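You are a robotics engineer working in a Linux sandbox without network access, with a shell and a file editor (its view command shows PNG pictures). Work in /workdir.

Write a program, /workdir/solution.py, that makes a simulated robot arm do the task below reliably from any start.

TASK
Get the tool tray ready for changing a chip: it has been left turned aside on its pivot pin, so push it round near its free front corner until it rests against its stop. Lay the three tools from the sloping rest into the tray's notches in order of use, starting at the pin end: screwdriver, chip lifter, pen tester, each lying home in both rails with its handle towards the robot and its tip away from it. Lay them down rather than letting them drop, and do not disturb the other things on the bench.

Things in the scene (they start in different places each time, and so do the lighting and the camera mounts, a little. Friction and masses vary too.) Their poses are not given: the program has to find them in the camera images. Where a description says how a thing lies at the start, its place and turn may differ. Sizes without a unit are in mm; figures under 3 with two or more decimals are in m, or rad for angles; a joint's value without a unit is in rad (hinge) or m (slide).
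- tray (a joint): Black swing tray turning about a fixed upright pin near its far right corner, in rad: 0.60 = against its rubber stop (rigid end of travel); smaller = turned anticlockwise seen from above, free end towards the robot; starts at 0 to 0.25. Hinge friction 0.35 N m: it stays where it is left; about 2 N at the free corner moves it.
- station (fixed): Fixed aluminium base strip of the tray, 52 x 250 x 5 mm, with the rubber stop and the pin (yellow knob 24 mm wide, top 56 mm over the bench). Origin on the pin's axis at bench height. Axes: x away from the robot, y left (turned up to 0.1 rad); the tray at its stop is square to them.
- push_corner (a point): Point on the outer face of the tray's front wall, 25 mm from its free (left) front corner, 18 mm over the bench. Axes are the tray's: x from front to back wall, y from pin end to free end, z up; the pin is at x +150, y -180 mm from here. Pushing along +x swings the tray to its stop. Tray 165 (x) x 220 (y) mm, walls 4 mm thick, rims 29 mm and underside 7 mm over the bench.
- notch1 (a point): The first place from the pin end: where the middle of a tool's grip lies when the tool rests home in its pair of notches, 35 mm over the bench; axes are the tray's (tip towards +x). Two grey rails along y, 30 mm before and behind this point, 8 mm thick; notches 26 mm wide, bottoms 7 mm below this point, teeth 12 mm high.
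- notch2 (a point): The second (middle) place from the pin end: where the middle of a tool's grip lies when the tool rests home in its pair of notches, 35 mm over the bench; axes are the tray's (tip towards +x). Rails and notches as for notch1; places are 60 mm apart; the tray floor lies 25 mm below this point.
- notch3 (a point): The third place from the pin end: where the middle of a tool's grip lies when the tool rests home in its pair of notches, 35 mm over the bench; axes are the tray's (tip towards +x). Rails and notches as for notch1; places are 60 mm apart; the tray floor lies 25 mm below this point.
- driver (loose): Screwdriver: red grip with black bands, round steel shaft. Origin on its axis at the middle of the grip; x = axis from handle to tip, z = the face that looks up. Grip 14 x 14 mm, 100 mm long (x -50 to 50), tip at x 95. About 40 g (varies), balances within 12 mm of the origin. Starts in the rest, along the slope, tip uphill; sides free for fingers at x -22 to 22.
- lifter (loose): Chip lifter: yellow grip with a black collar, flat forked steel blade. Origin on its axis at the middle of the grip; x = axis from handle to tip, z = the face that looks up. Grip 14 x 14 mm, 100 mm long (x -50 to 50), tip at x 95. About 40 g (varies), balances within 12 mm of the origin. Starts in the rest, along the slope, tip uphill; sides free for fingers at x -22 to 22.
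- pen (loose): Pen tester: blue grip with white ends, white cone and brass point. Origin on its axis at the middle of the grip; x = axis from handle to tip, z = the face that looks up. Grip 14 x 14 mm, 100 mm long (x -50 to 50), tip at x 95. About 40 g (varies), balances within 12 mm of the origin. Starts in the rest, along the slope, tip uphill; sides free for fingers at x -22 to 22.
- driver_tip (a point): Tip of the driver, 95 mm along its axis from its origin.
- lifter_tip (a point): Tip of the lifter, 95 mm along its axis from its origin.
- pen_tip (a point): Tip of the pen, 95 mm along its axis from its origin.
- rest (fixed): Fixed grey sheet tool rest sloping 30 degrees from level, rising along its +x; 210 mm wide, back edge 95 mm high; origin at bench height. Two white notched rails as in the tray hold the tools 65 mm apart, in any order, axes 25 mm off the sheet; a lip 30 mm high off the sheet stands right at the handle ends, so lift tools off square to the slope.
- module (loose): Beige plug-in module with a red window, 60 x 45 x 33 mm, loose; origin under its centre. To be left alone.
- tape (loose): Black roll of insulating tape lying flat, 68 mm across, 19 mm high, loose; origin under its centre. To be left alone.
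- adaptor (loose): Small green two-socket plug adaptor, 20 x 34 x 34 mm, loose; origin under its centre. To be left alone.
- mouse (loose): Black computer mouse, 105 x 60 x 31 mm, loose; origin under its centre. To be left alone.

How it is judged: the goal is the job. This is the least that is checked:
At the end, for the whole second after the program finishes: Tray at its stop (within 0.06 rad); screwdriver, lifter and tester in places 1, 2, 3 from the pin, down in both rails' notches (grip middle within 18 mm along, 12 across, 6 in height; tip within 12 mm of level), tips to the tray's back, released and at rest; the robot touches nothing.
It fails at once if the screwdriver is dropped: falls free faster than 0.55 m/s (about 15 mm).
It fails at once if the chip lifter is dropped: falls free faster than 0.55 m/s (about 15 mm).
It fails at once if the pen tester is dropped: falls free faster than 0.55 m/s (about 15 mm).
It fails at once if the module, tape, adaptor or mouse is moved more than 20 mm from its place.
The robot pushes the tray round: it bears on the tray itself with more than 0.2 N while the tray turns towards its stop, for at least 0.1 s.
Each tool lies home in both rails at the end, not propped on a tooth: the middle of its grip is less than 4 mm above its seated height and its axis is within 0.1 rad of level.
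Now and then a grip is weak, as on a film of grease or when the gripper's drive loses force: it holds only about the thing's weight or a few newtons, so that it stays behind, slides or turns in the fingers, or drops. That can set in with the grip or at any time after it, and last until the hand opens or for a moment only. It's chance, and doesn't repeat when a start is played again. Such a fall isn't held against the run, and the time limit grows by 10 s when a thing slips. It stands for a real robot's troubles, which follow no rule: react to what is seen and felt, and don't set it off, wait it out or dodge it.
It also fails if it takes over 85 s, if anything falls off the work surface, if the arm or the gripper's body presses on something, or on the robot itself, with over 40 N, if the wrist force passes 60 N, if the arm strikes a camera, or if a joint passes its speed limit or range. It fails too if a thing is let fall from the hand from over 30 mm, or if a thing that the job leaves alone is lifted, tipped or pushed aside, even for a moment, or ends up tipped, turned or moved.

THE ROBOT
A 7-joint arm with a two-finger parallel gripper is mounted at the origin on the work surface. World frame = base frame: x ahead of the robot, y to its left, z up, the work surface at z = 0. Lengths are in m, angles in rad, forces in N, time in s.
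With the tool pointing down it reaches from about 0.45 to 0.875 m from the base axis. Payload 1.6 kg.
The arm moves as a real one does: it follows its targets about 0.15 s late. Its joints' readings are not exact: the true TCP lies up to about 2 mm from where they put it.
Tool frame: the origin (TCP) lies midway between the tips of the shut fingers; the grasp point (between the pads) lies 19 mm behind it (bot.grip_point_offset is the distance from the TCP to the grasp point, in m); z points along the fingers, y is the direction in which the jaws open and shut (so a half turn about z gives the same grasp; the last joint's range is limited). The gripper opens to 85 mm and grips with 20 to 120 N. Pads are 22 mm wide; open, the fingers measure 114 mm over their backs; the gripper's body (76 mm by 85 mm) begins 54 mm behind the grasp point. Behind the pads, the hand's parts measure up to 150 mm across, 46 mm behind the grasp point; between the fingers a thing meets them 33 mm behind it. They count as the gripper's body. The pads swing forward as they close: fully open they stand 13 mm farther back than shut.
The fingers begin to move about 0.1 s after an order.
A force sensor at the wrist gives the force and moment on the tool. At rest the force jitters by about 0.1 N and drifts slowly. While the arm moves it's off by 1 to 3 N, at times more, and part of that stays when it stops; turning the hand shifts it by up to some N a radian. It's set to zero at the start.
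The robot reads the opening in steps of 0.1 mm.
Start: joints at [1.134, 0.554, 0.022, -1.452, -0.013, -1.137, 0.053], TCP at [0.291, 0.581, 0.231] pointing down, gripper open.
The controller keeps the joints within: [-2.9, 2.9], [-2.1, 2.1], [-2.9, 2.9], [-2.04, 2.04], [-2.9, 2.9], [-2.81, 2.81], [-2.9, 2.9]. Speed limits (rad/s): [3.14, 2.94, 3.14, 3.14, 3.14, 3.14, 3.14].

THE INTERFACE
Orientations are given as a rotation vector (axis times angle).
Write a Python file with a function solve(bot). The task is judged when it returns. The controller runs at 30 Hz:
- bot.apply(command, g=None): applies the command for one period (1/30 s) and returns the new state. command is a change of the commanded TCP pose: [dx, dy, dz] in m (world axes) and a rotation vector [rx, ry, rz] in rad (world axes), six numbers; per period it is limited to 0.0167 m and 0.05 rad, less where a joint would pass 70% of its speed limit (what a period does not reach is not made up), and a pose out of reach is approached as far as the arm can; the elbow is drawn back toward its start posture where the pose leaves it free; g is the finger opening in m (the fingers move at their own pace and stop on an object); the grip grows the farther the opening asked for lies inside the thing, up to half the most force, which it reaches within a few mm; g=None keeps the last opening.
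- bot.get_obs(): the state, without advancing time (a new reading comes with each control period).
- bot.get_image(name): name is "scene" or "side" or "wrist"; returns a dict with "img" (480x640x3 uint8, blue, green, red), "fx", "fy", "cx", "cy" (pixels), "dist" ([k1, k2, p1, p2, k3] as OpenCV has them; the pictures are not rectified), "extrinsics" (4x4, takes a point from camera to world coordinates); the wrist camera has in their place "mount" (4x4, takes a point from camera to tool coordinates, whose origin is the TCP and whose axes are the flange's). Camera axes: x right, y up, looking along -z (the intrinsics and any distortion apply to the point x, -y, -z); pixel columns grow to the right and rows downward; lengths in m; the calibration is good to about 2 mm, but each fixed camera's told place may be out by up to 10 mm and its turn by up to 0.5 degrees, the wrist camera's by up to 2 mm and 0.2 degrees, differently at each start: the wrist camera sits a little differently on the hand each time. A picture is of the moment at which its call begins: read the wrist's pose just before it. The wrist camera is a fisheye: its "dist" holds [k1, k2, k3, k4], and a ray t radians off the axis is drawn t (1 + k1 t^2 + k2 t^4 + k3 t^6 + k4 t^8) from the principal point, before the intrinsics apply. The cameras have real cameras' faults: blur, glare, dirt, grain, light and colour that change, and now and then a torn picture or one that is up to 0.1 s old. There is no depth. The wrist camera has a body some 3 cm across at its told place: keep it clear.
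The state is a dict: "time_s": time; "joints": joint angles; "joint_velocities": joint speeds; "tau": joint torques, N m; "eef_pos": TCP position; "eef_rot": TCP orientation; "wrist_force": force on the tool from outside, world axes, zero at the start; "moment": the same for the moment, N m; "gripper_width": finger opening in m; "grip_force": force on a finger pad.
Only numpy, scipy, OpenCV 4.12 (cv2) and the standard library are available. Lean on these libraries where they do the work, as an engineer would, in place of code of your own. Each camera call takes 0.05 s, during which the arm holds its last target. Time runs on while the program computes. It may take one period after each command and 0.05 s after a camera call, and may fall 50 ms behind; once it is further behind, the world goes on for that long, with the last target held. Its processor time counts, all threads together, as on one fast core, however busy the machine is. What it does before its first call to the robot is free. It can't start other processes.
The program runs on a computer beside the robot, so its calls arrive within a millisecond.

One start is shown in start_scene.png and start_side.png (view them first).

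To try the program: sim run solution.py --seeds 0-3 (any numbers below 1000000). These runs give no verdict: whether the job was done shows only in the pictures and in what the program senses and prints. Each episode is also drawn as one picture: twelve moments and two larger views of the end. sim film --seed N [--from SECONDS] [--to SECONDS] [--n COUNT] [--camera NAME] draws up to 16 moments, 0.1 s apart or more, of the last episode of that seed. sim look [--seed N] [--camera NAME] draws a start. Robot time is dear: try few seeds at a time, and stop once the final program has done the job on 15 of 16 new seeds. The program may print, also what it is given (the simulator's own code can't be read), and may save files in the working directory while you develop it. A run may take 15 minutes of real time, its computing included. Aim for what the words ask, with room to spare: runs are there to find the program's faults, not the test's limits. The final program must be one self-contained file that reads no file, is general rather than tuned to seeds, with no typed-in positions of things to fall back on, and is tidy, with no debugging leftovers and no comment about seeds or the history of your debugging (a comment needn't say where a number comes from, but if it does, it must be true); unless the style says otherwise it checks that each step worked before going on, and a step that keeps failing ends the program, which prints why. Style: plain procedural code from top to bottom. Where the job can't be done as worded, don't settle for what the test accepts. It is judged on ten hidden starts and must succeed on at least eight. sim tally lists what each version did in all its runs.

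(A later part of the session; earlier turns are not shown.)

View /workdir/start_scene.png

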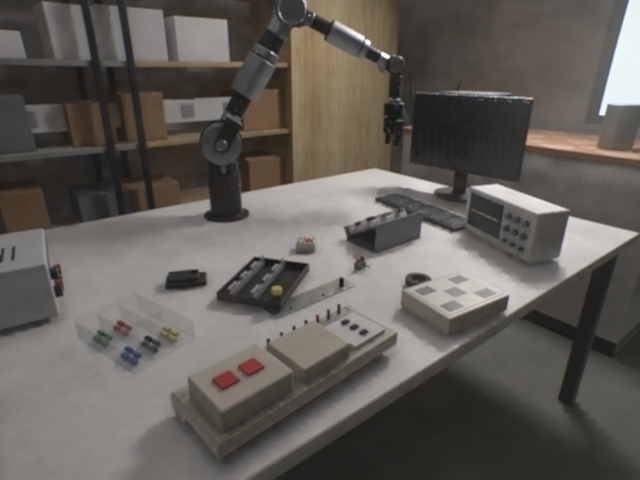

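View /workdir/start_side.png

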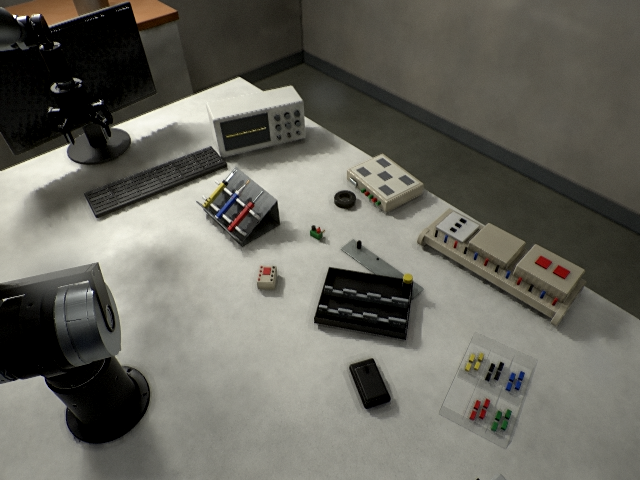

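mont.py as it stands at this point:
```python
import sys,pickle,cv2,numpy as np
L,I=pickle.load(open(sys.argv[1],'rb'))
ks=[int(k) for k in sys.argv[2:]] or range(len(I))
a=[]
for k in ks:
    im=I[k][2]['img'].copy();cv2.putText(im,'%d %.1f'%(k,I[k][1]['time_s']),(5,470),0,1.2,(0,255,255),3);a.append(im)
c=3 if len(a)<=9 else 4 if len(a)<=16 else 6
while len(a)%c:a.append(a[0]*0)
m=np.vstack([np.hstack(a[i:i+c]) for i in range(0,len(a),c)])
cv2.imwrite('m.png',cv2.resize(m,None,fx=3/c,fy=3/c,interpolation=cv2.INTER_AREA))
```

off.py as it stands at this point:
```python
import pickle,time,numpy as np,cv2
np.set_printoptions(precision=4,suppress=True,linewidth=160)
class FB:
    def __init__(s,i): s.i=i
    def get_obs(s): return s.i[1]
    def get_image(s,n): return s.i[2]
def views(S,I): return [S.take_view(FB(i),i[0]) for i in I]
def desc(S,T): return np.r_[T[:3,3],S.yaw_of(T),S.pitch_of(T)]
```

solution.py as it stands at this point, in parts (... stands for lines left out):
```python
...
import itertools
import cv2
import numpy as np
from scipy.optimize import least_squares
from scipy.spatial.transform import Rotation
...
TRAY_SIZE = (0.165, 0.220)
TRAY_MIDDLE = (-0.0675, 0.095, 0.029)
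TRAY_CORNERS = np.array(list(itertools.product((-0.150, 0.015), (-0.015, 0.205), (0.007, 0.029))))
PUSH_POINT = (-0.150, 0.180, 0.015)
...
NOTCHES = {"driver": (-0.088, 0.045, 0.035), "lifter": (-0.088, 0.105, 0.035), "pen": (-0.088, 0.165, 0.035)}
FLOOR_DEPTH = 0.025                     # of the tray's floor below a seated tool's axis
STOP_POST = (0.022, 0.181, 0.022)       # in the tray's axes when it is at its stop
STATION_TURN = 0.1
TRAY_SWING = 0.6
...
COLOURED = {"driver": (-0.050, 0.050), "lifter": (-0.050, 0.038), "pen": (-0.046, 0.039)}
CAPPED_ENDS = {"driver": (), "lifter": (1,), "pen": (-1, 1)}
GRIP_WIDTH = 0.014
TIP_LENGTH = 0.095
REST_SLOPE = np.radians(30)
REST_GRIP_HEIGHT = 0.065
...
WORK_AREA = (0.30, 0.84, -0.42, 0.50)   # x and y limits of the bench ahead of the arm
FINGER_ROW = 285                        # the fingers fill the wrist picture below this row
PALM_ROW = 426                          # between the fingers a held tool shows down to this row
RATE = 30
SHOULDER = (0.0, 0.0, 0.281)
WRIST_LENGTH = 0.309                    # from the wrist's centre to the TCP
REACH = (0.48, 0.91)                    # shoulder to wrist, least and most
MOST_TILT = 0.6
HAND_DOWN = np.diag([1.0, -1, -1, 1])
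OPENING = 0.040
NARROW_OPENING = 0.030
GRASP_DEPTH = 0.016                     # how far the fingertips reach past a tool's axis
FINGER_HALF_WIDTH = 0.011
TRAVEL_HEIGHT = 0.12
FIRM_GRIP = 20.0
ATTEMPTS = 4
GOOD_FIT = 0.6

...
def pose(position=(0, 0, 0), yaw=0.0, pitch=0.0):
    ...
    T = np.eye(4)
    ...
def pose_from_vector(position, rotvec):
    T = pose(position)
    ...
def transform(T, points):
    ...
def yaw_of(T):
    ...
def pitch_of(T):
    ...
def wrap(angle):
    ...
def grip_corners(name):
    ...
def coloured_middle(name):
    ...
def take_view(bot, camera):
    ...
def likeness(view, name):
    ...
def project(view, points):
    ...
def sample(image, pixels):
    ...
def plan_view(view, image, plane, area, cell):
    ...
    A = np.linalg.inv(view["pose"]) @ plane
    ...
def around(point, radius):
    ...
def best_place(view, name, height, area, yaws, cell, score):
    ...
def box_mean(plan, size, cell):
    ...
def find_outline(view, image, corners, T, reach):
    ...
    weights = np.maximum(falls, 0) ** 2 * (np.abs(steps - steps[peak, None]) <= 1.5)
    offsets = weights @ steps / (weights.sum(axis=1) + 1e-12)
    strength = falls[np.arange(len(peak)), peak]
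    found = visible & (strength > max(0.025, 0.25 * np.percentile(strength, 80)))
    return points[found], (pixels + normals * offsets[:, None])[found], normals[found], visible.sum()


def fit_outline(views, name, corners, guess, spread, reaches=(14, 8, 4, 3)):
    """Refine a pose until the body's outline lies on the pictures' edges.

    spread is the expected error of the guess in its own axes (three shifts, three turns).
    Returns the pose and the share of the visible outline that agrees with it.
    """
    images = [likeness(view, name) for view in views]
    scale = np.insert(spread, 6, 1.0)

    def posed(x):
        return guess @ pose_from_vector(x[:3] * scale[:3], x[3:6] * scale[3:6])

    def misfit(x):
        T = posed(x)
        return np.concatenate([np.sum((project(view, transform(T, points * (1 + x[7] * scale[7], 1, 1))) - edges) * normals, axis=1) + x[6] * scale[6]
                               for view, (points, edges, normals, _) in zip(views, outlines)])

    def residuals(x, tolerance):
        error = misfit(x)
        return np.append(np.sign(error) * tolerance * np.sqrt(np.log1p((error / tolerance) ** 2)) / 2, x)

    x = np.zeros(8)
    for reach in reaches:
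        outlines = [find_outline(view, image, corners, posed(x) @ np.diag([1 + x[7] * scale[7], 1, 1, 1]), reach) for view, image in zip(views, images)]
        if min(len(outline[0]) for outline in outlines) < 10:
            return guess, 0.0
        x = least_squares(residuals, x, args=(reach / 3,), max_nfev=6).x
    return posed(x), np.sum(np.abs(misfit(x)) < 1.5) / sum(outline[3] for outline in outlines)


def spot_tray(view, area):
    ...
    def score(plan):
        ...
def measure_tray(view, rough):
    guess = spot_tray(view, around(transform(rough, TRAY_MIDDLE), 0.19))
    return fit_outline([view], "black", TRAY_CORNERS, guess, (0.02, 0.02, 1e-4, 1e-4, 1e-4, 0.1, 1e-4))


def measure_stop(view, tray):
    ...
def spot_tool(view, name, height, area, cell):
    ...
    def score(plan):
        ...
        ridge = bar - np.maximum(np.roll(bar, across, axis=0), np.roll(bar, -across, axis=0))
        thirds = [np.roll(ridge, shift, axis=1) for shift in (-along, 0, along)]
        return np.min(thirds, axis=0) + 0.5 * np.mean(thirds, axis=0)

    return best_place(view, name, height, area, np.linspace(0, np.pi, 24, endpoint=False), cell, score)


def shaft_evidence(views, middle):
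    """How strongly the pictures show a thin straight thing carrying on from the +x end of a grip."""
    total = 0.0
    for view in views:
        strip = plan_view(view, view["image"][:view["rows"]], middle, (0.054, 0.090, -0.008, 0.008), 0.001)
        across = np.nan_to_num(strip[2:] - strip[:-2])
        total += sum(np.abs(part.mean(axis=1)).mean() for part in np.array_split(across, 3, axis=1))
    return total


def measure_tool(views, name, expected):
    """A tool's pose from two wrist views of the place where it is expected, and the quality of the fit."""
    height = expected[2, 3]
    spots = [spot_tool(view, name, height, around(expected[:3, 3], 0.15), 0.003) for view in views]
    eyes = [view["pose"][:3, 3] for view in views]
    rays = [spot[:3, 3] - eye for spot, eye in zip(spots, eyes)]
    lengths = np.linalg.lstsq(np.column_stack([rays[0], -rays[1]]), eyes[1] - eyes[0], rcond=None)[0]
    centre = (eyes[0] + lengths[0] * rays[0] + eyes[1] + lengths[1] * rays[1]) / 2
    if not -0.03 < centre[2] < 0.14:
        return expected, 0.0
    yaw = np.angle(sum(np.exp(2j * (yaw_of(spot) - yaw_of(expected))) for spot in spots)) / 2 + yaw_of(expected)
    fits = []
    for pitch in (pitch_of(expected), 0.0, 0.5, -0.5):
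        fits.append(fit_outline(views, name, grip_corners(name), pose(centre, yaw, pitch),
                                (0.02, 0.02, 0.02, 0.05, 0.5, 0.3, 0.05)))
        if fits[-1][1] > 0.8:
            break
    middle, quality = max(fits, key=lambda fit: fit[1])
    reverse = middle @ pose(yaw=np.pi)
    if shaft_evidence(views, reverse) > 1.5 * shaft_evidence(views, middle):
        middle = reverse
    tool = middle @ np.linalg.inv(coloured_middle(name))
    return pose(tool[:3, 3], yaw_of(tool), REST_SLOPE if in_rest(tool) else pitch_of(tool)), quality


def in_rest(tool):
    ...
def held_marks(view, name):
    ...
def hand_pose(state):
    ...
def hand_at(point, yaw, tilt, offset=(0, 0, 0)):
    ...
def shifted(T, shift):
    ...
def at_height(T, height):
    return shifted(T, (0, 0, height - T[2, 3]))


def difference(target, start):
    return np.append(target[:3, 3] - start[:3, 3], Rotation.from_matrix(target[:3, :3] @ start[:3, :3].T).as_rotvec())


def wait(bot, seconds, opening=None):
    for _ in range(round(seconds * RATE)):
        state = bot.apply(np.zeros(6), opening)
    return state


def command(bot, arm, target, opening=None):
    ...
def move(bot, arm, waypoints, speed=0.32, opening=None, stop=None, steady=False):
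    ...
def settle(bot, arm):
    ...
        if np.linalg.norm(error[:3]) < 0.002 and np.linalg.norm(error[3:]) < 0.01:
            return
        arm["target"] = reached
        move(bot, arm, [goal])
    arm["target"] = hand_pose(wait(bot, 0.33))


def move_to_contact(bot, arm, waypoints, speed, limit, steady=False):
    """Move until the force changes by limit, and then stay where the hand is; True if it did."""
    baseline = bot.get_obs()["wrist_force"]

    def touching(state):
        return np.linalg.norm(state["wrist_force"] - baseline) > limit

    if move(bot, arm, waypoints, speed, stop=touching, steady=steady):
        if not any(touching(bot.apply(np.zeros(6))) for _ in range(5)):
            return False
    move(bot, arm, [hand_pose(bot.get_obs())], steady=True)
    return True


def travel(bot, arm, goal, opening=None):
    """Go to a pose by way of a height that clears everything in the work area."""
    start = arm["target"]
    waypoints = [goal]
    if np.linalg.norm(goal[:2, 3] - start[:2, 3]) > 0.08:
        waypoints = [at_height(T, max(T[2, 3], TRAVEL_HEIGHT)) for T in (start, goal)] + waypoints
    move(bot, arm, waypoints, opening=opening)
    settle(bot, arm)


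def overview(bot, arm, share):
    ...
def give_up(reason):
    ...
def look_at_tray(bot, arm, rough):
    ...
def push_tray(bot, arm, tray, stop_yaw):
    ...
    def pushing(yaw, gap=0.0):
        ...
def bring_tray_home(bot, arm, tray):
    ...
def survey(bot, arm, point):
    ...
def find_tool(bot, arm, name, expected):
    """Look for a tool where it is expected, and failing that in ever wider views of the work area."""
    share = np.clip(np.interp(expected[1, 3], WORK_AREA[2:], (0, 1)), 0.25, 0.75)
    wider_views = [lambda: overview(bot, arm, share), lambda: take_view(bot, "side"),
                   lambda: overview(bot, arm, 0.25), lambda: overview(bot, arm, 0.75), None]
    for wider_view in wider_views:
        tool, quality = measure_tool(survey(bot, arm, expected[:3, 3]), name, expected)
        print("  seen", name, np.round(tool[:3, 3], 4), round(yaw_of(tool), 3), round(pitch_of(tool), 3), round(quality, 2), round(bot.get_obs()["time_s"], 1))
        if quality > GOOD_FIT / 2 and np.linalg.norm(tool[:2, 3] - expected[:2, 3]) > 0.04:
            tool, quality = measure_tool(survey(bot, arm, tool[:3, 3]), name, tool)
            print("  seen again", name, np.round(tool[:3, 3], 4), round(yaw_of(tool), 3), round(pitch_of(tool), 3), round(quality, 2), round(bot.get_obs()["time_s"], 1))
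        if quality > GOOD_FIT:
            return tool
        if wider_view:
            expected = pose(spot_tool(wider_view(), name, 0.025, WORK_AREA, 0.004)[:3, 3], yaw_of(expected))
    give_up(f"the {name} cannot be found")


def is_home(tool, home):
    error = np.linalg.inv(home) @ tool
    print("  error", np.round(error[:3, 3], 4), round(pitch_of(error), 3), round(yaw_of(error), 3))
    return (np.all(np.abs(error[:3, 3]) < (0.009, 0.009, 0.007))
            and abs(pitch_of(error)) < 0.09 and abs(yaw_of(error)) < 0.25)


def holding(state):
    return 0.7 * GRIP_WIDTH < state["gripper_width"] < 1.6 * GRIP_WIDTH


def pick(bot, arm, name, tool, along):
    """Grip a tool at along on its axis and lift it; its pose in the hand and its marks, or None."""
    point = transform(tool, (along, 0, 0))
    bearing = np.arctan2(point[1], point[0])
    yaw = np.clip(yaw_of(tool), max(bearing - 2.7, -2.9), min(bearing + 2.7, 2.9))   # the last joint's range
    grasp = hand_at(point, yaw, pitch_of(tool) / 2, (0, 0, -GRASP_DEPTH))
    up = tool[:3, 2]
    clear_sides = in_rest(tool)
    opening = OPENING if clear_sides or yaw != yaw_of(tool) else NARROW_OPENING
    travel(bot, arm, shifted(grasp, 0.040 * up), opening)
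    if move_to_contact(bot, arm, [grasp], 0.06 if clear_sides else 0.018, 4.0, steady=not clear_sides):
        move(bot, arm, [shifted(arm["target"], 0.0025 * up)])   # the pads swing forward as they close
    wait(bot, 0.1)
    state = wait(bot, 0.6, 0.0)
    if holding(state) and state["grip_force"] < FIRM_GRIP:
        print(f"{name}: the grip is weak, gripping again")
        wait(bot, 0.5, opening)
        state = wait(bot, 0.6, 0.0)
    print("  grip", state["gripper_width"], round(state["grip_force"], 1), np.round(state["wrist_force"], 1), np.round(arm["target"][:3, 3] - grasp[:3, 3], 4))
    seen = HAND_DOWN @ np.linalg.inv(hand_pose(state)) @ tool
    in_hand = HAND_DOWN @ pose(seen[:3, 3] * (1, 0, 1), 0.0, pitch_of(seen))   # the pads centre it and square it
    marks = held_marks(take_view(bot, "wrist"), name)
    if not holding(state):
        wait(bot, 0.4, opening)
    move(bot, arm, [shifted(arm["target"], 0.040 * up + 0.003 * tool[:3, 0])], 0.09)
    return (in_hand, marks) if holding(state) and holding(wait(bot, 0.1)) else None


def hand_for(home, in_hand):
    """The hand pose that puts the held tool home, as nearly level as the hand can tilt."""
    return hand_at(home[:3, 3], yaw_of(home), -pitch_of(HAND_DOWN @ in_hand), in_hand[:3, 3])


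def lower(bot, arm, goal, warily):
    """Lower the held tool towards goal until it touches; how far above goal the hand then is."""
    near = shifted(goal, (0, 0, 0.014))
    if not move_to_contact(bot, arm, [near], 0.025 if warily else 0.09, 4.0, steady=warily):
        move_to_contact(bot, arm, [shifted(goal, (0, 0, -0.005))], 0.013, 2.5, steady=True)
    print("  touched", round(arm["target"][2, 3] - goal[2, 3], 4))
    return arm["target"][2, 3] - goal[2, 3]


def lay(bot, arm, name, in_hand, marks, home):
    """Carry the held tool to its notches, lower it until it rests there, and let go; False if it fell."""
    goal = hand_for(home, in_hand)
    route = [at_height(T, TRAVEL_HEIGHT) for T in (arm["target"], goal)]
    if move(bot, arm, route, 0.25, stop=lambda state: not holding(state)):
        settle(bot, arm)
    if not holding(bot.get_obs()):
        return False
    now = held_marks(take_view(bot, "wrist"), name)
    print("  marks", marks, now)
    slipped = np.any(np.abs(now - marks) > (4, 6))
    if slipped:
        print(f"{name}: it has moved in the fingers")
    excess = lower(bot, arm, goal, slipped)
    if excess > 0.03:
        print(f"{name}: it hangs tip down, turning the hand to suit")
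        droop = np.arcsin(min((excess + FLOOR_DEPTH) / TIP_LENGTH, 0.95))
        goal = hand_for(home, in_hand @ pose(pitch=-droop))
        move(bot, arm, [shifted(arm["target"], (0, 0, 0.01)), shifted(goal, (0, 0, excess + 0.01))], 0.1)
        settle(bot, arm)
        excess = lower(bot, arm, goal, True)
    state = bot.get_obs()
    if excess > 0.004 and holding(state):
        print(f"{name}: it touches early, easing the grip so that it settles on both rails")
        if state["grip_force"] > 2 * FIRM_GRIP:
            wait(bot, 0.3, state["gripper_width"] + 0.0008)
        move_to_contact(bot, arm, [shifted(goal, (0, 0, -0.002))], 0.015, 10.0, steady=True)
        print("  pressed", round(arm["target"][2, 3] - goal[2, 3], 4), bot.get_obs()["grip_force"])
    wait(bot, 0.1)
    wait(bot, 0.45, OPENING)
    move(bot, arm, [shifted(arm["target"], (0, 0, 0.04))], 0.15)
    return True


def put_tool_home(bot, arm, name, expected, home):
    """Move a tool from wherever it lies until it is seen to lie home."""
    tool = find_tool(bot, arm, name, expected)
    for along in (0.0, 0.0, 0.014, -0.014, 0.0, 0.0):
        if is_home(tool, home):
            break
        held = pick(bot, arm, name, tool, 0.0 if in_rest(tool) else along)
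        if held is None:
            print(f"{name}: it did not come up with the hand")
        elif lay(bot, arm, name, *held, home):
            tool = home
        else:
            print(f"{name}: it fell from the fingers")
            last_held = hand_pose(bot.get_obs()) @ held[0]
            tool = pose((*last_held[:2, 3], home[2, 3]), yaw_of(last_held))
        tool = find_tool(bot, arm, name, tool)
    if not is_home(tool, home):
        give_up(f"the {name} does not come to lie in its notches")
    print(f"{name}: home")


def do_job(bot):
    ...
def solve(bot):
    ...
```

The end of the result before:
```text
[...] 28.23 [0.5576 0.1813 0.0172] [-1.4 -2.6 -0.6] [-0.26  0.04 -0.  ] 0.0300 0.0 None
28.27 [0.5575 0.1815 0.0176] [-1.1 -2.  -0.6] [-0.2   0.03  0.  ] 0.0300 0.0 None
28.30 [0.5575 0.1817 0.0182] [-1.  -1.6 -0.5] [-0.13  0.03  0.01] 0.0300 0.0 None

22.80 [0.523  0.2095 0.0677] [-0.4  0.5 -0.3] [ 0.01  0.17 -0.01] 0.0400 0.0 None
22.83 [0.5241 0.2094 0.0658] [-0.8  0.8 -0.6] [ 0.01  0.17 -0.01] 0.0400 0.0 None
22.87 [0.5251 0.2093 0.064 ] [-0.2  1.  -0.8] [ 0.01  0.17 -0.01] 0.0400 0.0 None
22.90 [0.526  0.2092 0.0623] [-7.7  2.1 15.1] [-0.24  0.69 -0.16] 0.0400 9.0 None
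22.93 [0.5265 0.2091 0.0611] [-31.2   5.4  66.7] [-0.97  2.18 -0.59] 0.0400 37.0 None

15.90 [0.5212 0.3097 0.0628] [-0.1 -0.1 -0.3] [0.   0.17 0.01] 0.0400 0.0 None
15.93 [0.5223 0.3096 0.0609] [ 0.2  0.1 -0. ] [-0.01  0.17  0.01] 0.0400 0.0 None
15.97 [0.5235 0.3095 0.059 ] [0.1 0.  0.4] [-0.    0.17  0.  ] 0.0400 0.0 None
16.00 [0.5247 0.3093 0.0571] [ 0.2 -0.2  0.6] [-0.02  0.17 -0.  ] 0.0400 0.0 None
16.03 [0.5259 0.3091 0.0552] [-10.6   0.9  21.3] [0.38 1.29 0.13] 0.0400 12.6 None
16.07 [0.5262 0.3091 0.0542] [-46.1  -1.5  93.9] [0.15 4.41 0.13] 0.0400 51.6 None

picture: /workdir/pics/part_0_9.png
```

```bash
cd /workdir; python3 - <<'E'
s=open('solution.py').read()
def cut(a,b,new):
    global s
    i=s.index(a);j=s.index(b,i);s=s[:i]+new+s[j:]
cut("def move_to_contact","def travel",'''def move_to_contact(bot, arm, waypoints, speed, limit, steady=False, recoil=(0, 0, 0), laden=False):
    """Move until the force changes by limit or, if laden, the tool is lost; True if so.

    The hand then stays where it has got to, shifted by recoil.
    """
    baseline = bot.get_obs()["wrist_force"]

    def touching(state):
        return np.linalg.norm(state["wrist_force"] - baseline) > limit or (laden and not holding(state))

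    if move(bot, arm, waypoints, speed, stop=touching, steady=steady):
        if not any(touching(bot.apply(np.zeros(6))) for _ in range(5)):
            return False
    command(bot, arm, shifted(hand_pose(bot.get_obs()), recoil))
    return True


''')
s=s.replace('''def holding(state):
    return 0.7 * GRIP_WIDTH < state["gripper_width"] < 1.6 * GRIP_WIDTH


''','')
s=s.replace('''def wait(bot''','''def holding(state):
    return 0.7 * GRIP_WIDTH < state["gripper_width"] < 1.6 * GRIP_WIDTH


def wait(bot''')
cut("def pick(","    wait(bot, 0.1)\n    state = wait(bot, 0.6",'''def grasp_pose(tool, along):
    """The hand pose that grips a tool at along on its axis, sharing the tool's slope with the later laying."""
    point = transform(tool, (along, 0, 0))
    bearing = np.arctan2(point[1], point[0])
    yaw = np.clip(yaw_of(tool), max(bearing - 2.7, -2.9), min(bearing + 2.7, 2.9))   # the last joint's range
    return hand_at(point, yaw, pitch_of(tool) / 2, (0, 0, -GRASP_DEPTH))


def feel_for_grip(bot, arm, tool, opening, places):
    """Creep the fingers down beside a tool that may lie against anything; False if every place is blocked."""
    up = tool[:3, 2]
    for along in places:
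        grasp = grasp_pose(tool, along)
        start = shifted(grasp, max(0.035, 0.06 - grasp[2, 3]) * up)
        travel(bot, arm, at_height(start, max(start[2, 3], 0.10)), opening)
        if not move_to_contact(bot, arm, [start], 0.06, 4.0, recoil=0.003 * up):
            move_to_contact(bot, arm, [grasp], CREEP, 3.0, steady=True, recoil=0.002 * up)
        print("  felt", along, round((arm["target"][:3, 3] - tool[:3, 3]) @ up, 4))
        if (arm["target"][:3, 3] - tool[:3, 3]) @ up < 0.001:
            return True
        move(bot, arm, [start], 0.15)
    return False


def pick(bot, arm, name, tool, attempt):
    """Grip a tool and lift it square to its axis; its pose in the hand and its marks, or None."""
    up = tool[:3, 2]
    opening = OPENING
    if attempt == 0 and in_rest(tool):
        grasp = grasp_pose(tool, 0.0)
        travel(bot, arm, shifted(grasp, 0.040 * up), opening)
        move_to_contact(bot, arm, [grasp], 0.05, 4.0, recoil=0.003 * up)
    else:
        if abs(wrap(yaw_of(grasp_pose(tool, 0.0)) - yaw_of(tool))) < 0.1:
            opening = NARROW_OPENING
        if not feel_for_grip(bot, arm, tool, opening, np.roll(GRIP_PLACES, -max(attempt - 2, 0))):
            return None
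''')
s=s.replace(''', np.round(arm["target"][:3, 3] - grasp[:3, 3], 4))''',')')
s=s.replace("NARROW_OPENING = 0.030\n","NARROW_OPENING = 0.027\nGRIP_PLACES = (0.0, -0.049, 0.011, -0.011)   # along a tool, all such that the fingers later miss the rails\nCREEP = 0.013                           # m/s at which the fingertips may meet something rigid\n")
cut("def lower(","    print(\"  touched\"",'''def lower(bot, arm, goal, warily):
    """Lower the held tool towards goal until it touches; how far above goal the hand then is."""
    near = shifted(goal, (0, 0, 0.022))
    if not move_to_contact(bot, arm, [near], 0.025 if warily else 0.09, 4.0, steady=warily, laden=True):
        move_to_contact(bot, arm, [shifted(goal, (0, 0, -0.005))], CREEP, 2.5, steady=True, laden=True)
''')
s=s.replace("if excess > 0.03:","if excess > 0.03 and holding(bot.get_obs()):")
s=s.replace("0.015, 10.0, steady=True)","CREEP, 10.0, steady=True)")
s=s.replace('''    for along in (0.0, 0.0, 0.014, -0.014, 0.0, 0.0):
        if is_home(tool, home):
            break
        held = pick(bot, arm, name, tool, 0.0 if in_rest(tool) else along)''','''    for attempt in range(ATTEMPTS + 2):
        if is_home(tool, home):
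            break
        held = pick(bot, arm, name, tool, attempt)''')
s=s.replace("expected[:2, 3]) > 0.04","expected[:2, 3]) > 0.055")
open('solution.py','w').write(s)
s=open('inj.txt').read()
s=s.replace("r = _pick(bot, arm, name, tool, f[3] if f else along)","r = _pick(bot, arm, name, tool @ pose((f[3] if f else 0, 0, 0)), along)\n    if r and f: r = (r[0] @ pose((-f[3], 0, 0)), r[1])")
open('inj.txt','w').write(s)
E
(cat solution.py wrap.txt; echo "PLAN=dict(driver=(0.45,.15,.019,0),lifter=(1.0,.15,.019,0),pen=(1.6,.15,.019,0))"; cat inj.txt) > devA.py
(cat solution.py wrap.txt; echo "PLAN=dict(driver=(0.3,.4,.01398,-.007),lifter=(0.3,.4,.01398,.007),pen=(0.3,.6,.01399,-.007))"; cat inj.txt) > devB.py
sim run devA.py --seeds 8-9; sim run devB.py --seeds 10
```

```text
seed 8: ran (71.53 s, 0.36 s of it while the program computed)
  peaks (forces smoothed over 0.04 s; joint_speed as a share of its limit): {'wrist_N': 19.67, 'joint_speed': 0.37}
  printed:
    tray: +0.370 rad from its stop [ 0.687 -0.191] 0.066
    tray: -0.007 rad from its stop [ 0.687 -0.192] 0.061
      seen driver [0.5482 0.2524 0.0654] -0.058 0.524 0.93 13.5
      error [-0.026   0.4058  0.0304] 0.524 -0.113
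      grip 0.012862 60.6 [-6.2 -0.7 13.1]
    driver: it fell from the fingers
      seen driver [0.531  0.2098 0.0682] -0.023 0.524 0.82 19.7
      error [-0.0456  0.3642  0.0332] 0.524 -0.077
      felt 0.0 0.0005
      grip 0.012099 59.9 [-0.4  1.2 -0.9]
      marks [194.  45.] [195.  44.]
      touched -0.0042
      seen driver [ 0.5956 -0.1508  0.0341] 0.049 -0.008 0.99 33.1
      error [-0.0007  0.0007 -0.0009] -0.008 -0.005
      error [-0.0007  0.0007 -0.0009] -0.008 -0.005
    driver: home
      seen lifter [0.5469 0.1848 0.068 ] -0.067 0.524 0.99 35.6
      error [-0.0311  0.2784  0.033 ] 0.524 -0.121
      grip 0.012753 59.3 [-1.9 -0.8  3.9]
    lifter: it fell from the fingers
      seen lifter [ 0.5866 -0.0478  0.0417] 0.489 -0.177 0.99 42.5
      error [-0.004   0.044   0.0067] -0.177 0.434
      felt 0.0 -0.0159
      grip 0.012753 59.2 [-0.1  0.4  3.2]
      marks [226.  46.] [226.  46.]
      touched -0.0005
      seen lifter [ 0.5935 -0.0905  0.0355] 0.056 -0.014 0.98 56.8
      error [0.0005 0.0009 0.0005] -0.014 0.001
      error [0.0005 0.0009 0.0005] -0.014 0.001
    lifter: home
      seen pen [0.5552 0.3158 0.0689] -0.056 0.524 0.96 59.6
      error [-0.0156  0.3487  0.0339] 0.524 -0.111
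      grip 0.012753 59.6 [-3.5  1.   4. ]
    pen: it fell from the fingers
      seen pen [ 0.5892 -0.0328  0.0351] 0.049 0.0 0.99 67.2
      error [-0.0006 -0.0012  0.0001] 0.0 -0.006
      error [-0.0006 -0.0012  0.0001] 0.0 -0.006
    pen: home
    tray: -0.007 rad from its stop [ 0.687 -0.191] 0.062
      error [-0.0007  0.0007  0.0005] 0.005 -0.004
      error [0.0005 0.0009 0.0007] -0.006 0.001
      error [-0.0006 -0.0013 -0.0015] 0.004 -0.006
    done: the tray is at its stop and all three tools lie home
    log d/r24590_276.pkl
seed 9: stopped at 95.01 s: out of time (95.01 s, 0.14 s of it while the program computed)
  peaks (forces smoothed over 0.04 s; joint_speed as a share of its limit): {'wrist_N': 23.3, 'joint_speed': 0.35}
  printed:
    tray: +0.407 rad from its stop [ 0.666 -0.185] 0.068
    tray: -0.004 rad from its stop [ 0.665 -0.185] 0.058
      seen driver [0.5228 0.2716 0.0662] -0.088 0.524 0.98 13.6
      error [-0.0299  0.4185  0.0312] 0.524 -0.142
      grip 0.012862 60.5 [-6.7 -1.5 12.9]
    driver: it fell from the fingers
      seen driver [0.5446 0.1877 0.0096] -0.303 -0.004 1.0 19.8
      error [-0.0126  0.3335 -0.0254] -0.004 -0.357
      felt 0.0 0.0243
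      felt -0.049 -0.0029
      grip 0.011445 58.5 [-0.2 -0.5  0. ]
      marks [43. 40.] [49. 41.]
    driver: it has moved in the fingers
      touched 0.0084
    driver: it touches early, easing the grip so that it settles on both rails
      pressed 0.0027 40.42946521258273
      seen driver [ 0.575  -0.1455  0.0354] 0.058 -0.008 1.0 42.6
      error [-0.0002 -0.0008  0.0004] -0.008 0.004
      error [-0.0002 -0.0008  0.0004] -0.008 0.004
    driver: home
      seen lifter [0.5324 0.339  0.0688] -0.086 0.524 1.0 45.7
      error [-0.0167  0.4253  0.0338] 0.524 -0.14
      grip 0.012753 59.3 [-2.1 -1.1  3.4]
    lifter: it fell from the fingers
      seen lifter [0.5477 0.0826 0.0082] -0.262 -0.01 0.99 52.4
      error [-0.0152  0.1684 -0.0268] -0.01 -0.315
      felt 0.0 -0.0072
    lifter: the grip is weak, gripping again
      grip 0.012208 60.1 [-1.1 -0.6 -0.6]
      marks [228.  40.] [228.  42.]
      touched 0.0012
      seen lifter [ 0.5714 -0.0855  0.0358] 0.055 -0.013 0.99 69.3
      error [-0.0006 -0.0007  0.0008] -0.013 0.001
      error [-0.0006 -0.0007  0.0008] -0.013 0.001
    lifter: home
      seen pen [0.5375 0.3997 0.0684] -0.09 0.524 0.96 72.3
      error [-0.0083  0.4256  0.0334] 0.524 -0.144
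      grip 0.012753 60.4 [-6.6 -0.8  7.9]
    pen: it fell from the fingers
      seen pen [0.5651 0.0012 0.0468] 0.077 -0.013 0.94 79.9
      error [-0.0022  0.0262  0.0118] -0.013 0.023
      felt 0.0 -0.016
      grip 0.012753 59.0 [-0.5 -0.   6. ]
      marks [230.  46.] [230.  45.]
      touched -0.0001
      seen pen [ 0.569  -0.0253  0.0354] 0.055 0.003 0.97 92.9
      error [ 0.0003 -0.0004  0.0004] 0.003 0.001
      error [ 0.0003 -0.0004  0.0004] 0.003 0.001
    pen: home
    tray: -0.004 rad from its stop [ 0.665 -0.185] 0.058
    log d/r24603_162.pkl
seed 8 drawn, picture: /workdir/pics/film_16_8.png
seed 9 drawn, picture: /workdir/pics/film_16_9.png
2 run
seed 10: stopped at 85.00 s: out of time (85.0 s, 0.12 s of it while the program computed)
  peaks (forces smoothed over 0.04 s; joint_speed as a share of its limit): {'wrist_N': 20.84, 'joint_speed': 0.38}
  printed:
    tray: +0.456 rad from its stop [ 0.738 -0.267] -0.055
    tray: -0.006 rad from its stop [ 0.737 -0.267] -0.064
      seen driver [0.5489 0.3108 0.0641] 0.067 0.524 0.97 14.5
      error [-0.1406  0.5185  0.0291] 0.524 0.138
      grip 0.012862 59.2 [-1.7 -2.3  4.6]
      marks [182.  51.] [183.   51.5]
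      touched -0.0019
      seen driver [ 0.6547 -0.2147  0.0325] -0.07 -0.005 0.99 27.3
      error [ 0.0018  0.0018 -0.0025] -0.005 0.001
      error [ 0.0018  0.0018 -0.0025] -0.005 0.001
    driver: home
      seen lifter [0.5563 0.2504 0.0666] 0.069 0.524 0.99 30.3
      error [-0.129   0.3988  0.0316] 0.524 0.14
      grip 0.012862 59.2 [-2.  -2.2  5.1]
      marks [275.  46.] [276.  46.]
      touched -0.0014
      seen lifter [ 0.656  -0.1547  0.0332] -0.068 -0.005 0.95 42.7
      error [-0.0011  0.0017 -0.0018] -0.005 0.002
      error [-0.0011  0.0017 -0.0018] -0.005 0.002
    lifter: home
      seen pen [0.5608 0.1857 0.0674] 0.072 0.524 0.99 45.3
      error [-0.12    0.2745  0.0324] 0.524 0.142
      grip 0.012862 59.1 [-2.1 -1.7  5.2]
    pen: it fell from the fingers
      seen pen [0.5689 0.0798 0.0031] 0.538 0.011 0.96 51.8
      seen again pen [0.5607 0.0739 0.0066] 0.54 0.02 0.85 53.6
      error [-0.1122  0.163  -0.0284] 0.02 0.61
      felt 0.0 -0.0056
      grip 0.012208 60.8 [-0.1 -0.2 -0.5]
      marks [189.  42.] [189.  45.]
      touched -0.0009
      seen pen [ 0.671  -0.0951  0.0335] -0.072 0.008 0.97 70.2
      error [ 0.0097  0.0021 -0.0015] 0.008 -0.002
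      felt 0.0 -0.016
    pen: the grip is weak, gripping again
      grip 0.012862 58.7 [-1.1  1.3  5.7]
      marks [229.  48.] [229.  47.]
      touched -0.0014
    log d/r24664_530.pkl
seed 10 drawn, picture: /workdir/pics/film_17_10.png
1 run
```

```bash
cd /workdir; python3 mont.py d/r24664_530.pkl 16 17 18 19 20 21 22 23 24
```

View /workdir/m.png

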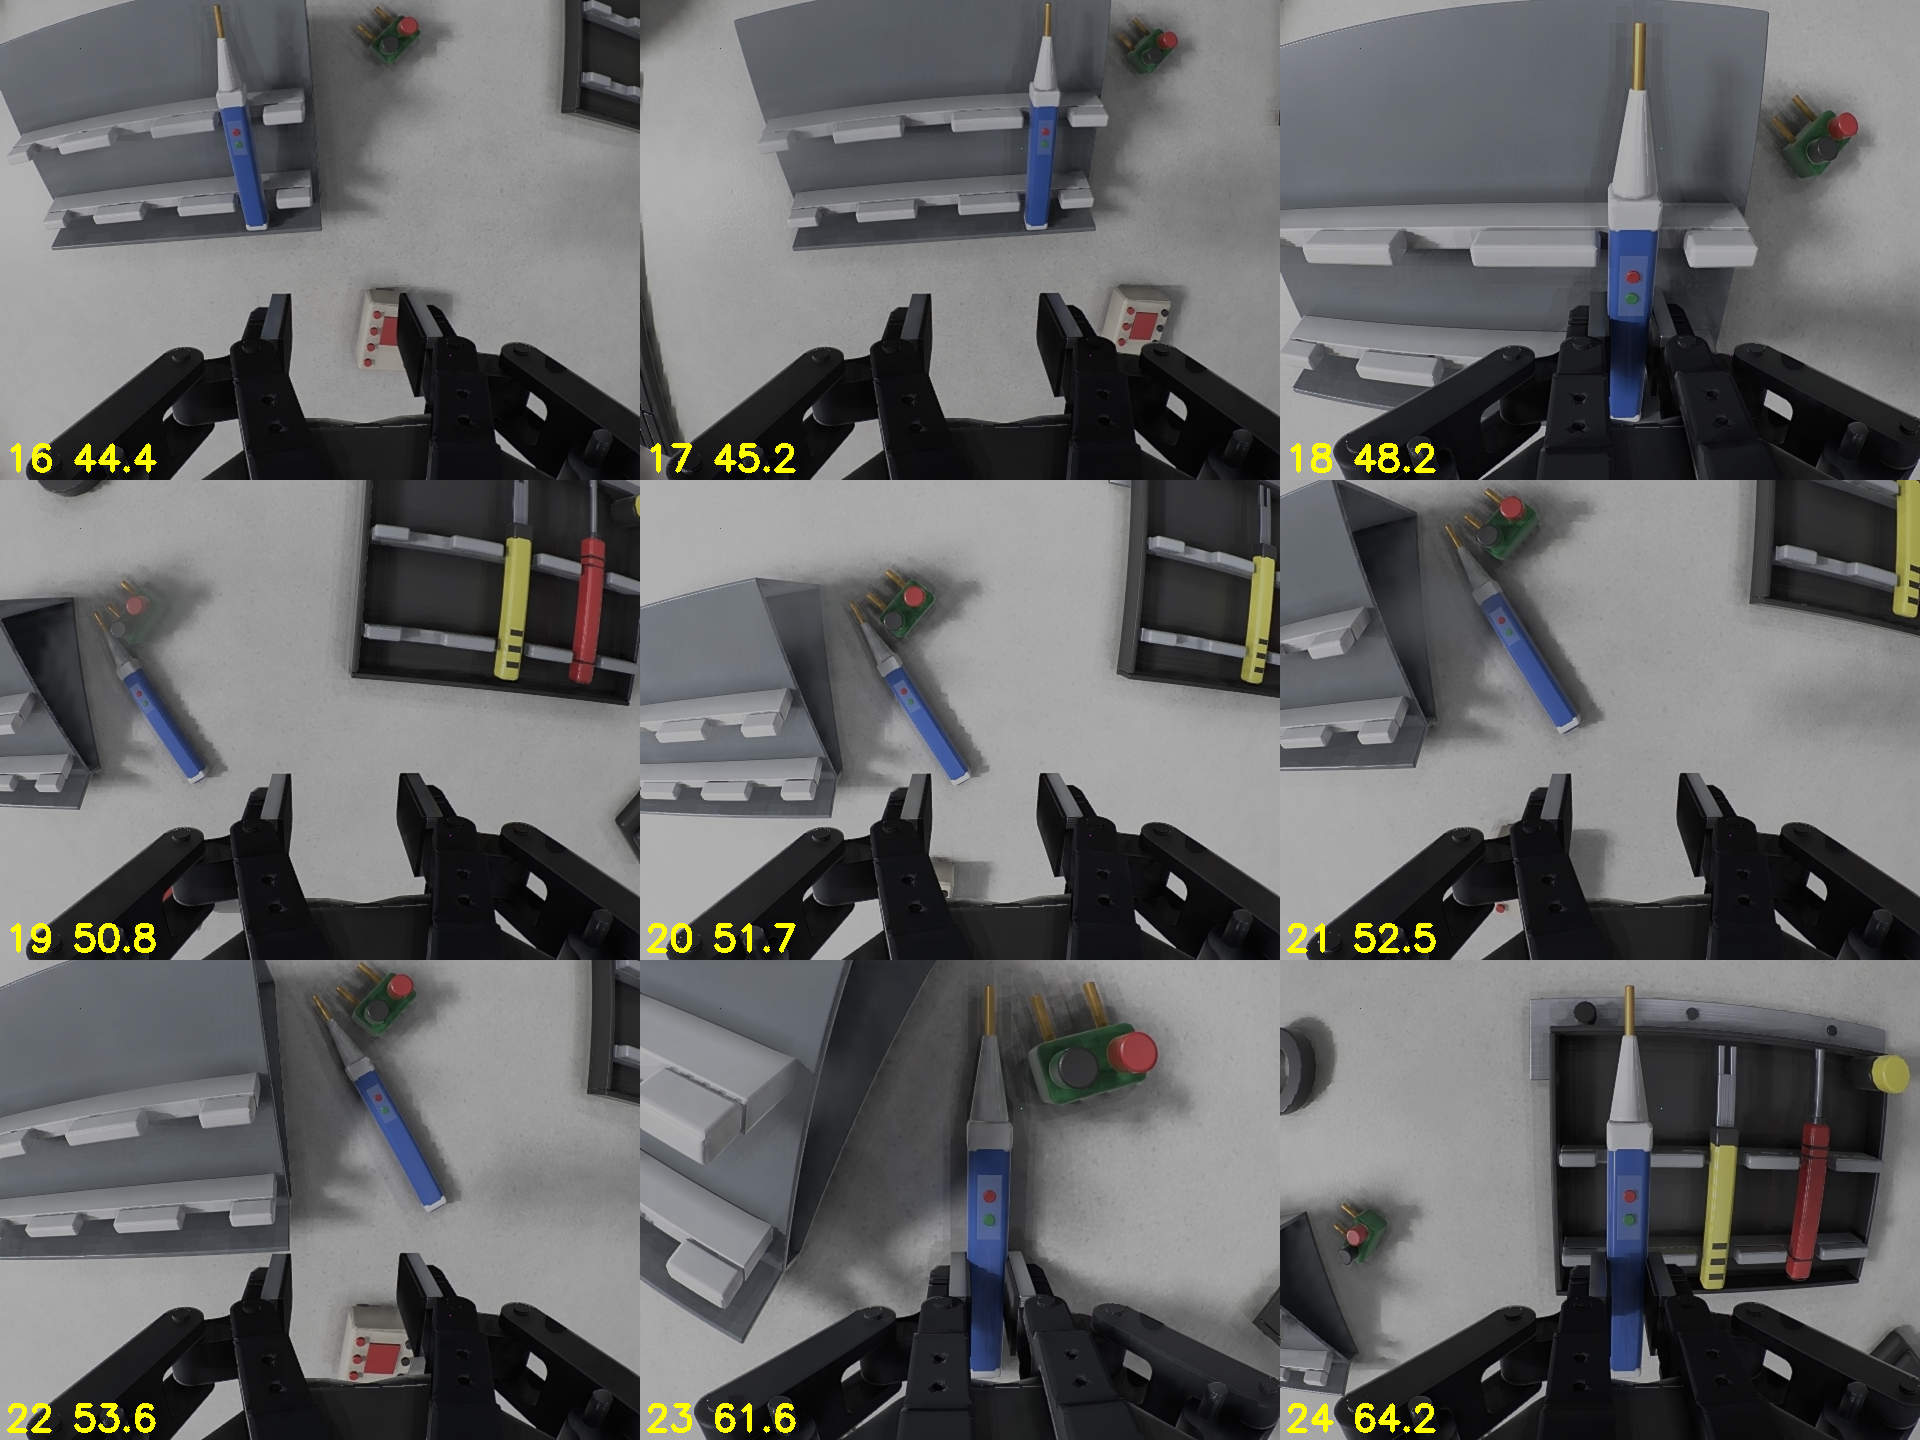

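```bash
cd /workdir; python3 - <<'E'
s=open('solution.py').read()
def cut(a,b,new):
    global s
    i=s.index(a);j=s.index(b,i);s=s[:i]+new+s[j:]
s=s.replace('''def shaft_evidence''','''def centre_lengthwise(views, name, middle):
    """Slide a grip's pose along its axis until it covers as much of the colour as it can."""
    top = middle @ pose((0, 0, GRIP_WIDTH / 2))
    strips = [plan_view(view, likeness(view, name), top, (-0.08, 0.08, -0.005, 0.005), 0.001) for view in views]
    profile = np.nan_to_num(strips).max(axis=1).mean(axis=0)
    profile = np.minimum(profile, 0.7 * np.percentile(profile, 70))
    cover = np.convolve(profile, np.ones(2 * round(500 * np.ptp(COLOURED[name])) + 1), "same")
    return middle @ pose((np.flatnonzero(cover >= 0.99 * cover.max()).mean() * 0.001 - 0.08, 0, 0))


def shaft_evidence''')
cut("    fits = []\n","        if fits[-1][1] > 0.8",'''    corners, spread = grip_corners(name), (0.02, 0.02, 0.02, 0.05, 0.5, 0.3, 0.05)
    fits = []
    for pitch in (pitch_of(expected), 0.0, 0.5, -0.5):
        middle, _ = fit_outline(views, name, corners, pose(centre, yaw, pitch), spread, (14, 8))
        fits.append(fit_outline(views, name, corners, centre_lengthwise(views, name, middle), spread, (8, 4, 3)))
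''')
s=s.replace("guess, spread, reaches=(14, 8, 4, 3))","guess, spread, reaches)").replace("0.1, 1e-4))","0.1, 1e-4), (14, 8, 4, 3))")
s=s.replace('''    return (np.all(np.abs(error[:3, 3]) < (0.009, 0.009, 0.007))
''','''    return (-0.009 < error[0, 3] < 0.012 and abs(error[1, 3]) < 0.009 and abs(error[2, 3]) < 0.007
''')
s=s.replace('''wait(bot, 0.3, state["gripper_width"] + 0.0008)''','''wait(bot, 0.3, 0.3 * state["gripper_width"] + 0.7 * GRIP_WIDTH)''')
open('solution.py','w').write(s)
E
cat > t11.py <<'E'
from off import *
import solution as S
L,I=pickle.load(open('d/r24664_530.pkl','rb'));V=views(S,I)
for k,p,y in((19,(.6,0,.035),0),(21,(.569,.08,.003),.5),(21,(.569,.08,.003),.5+3.14),(21,(.569,.08,.035),-2)):
    T,q=S.measure_tool(V[k:k+2],'pen',S.pose(p,y));print(desc(S,T),q,S.shaft_evidence(V[k:k+2],T@S.coloured_middle('pen')),S.shaft_evidence(V[k:k+2],T@S.coloured_middle('pen')@S.pose(yaw=np.pi)))
# tip-direction evidence over every survey of every log
import glob
R={n:[] for n in S.NOTCHES};Q=[]
for f in sorted(glob.glob('d/r24[3-9]*.pkl')):
    L,I=pickle.load(open(f,'rb'));V=views(S,I)
    for k in range(2,len(V)-1):
        a,b=V[k]['hand'],V[k+1]['hand']
        if abs(abs(a[1,3]-b[1,3])-.09)<.004 and abs(a[2,3]-b[2,3])<.006:
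            c=(S.transform(a,(.042,-.01,.1))+S.transform(b,(.042,-.01,.1)))/2
            for n in R:
                T,q=S.measure_tool(V[k:k+2],n,S.pose(c,0,.524*(c[2]>.05)))
                if q>.3 and np.linalg.norm(T[:2,3]-c[:2])<.056:
                    M=T@S.coloured_middle(n);R[n].append(S.shaft_evidence(V[k:k+2],M)/(1e-6+S.shaft_evidence(V[k:k+2],M@S.pose(yaw=np.pi))));Q.append(q)
                    if abs(S.yaw_of(T))>1 or q<.8: print(f,k,n,desc(S,T),q)
for n in R: print(n,len(R[n]),np.sort(R[n])[:8])
print(np.sort(Q)[:10])
E
python3 t11.py
```

```text
[0.5691 0.0798 0.0032 0.5382 0.014 ] 0.9823008849557522 0.3708682 0.0
[0.5697 0.0793 0.0068 0.5397 0.0208] 0.9931506849315068 0.48911732 0.02167108
[0.5697 0.0793 0.0068 0.5397 0.0208] 0.9931506849315068 0.48911732 0.02167108
[0.5697 0.0793 0.0068 0.5397 0.0212] 1.0 0.4892833 0.021699984
driver 27 [3.038  4.5633 5.383  5.4231 5.8271 6.0254 6.2261 7.6244]
lifter 24 [ 2.4255  5.4359  5.9419  6.646   7.5829 14.532  16.473  17.5773]
pen 16 [10.1625 18.8173 18.9106 20.8829 22.5463 25.8962 26.593  34.3689]
[0.8836 0.8882 0.9028 0.9184 0.9236 0.9262 0.927  0.9276 0.9388 0.9398]
```

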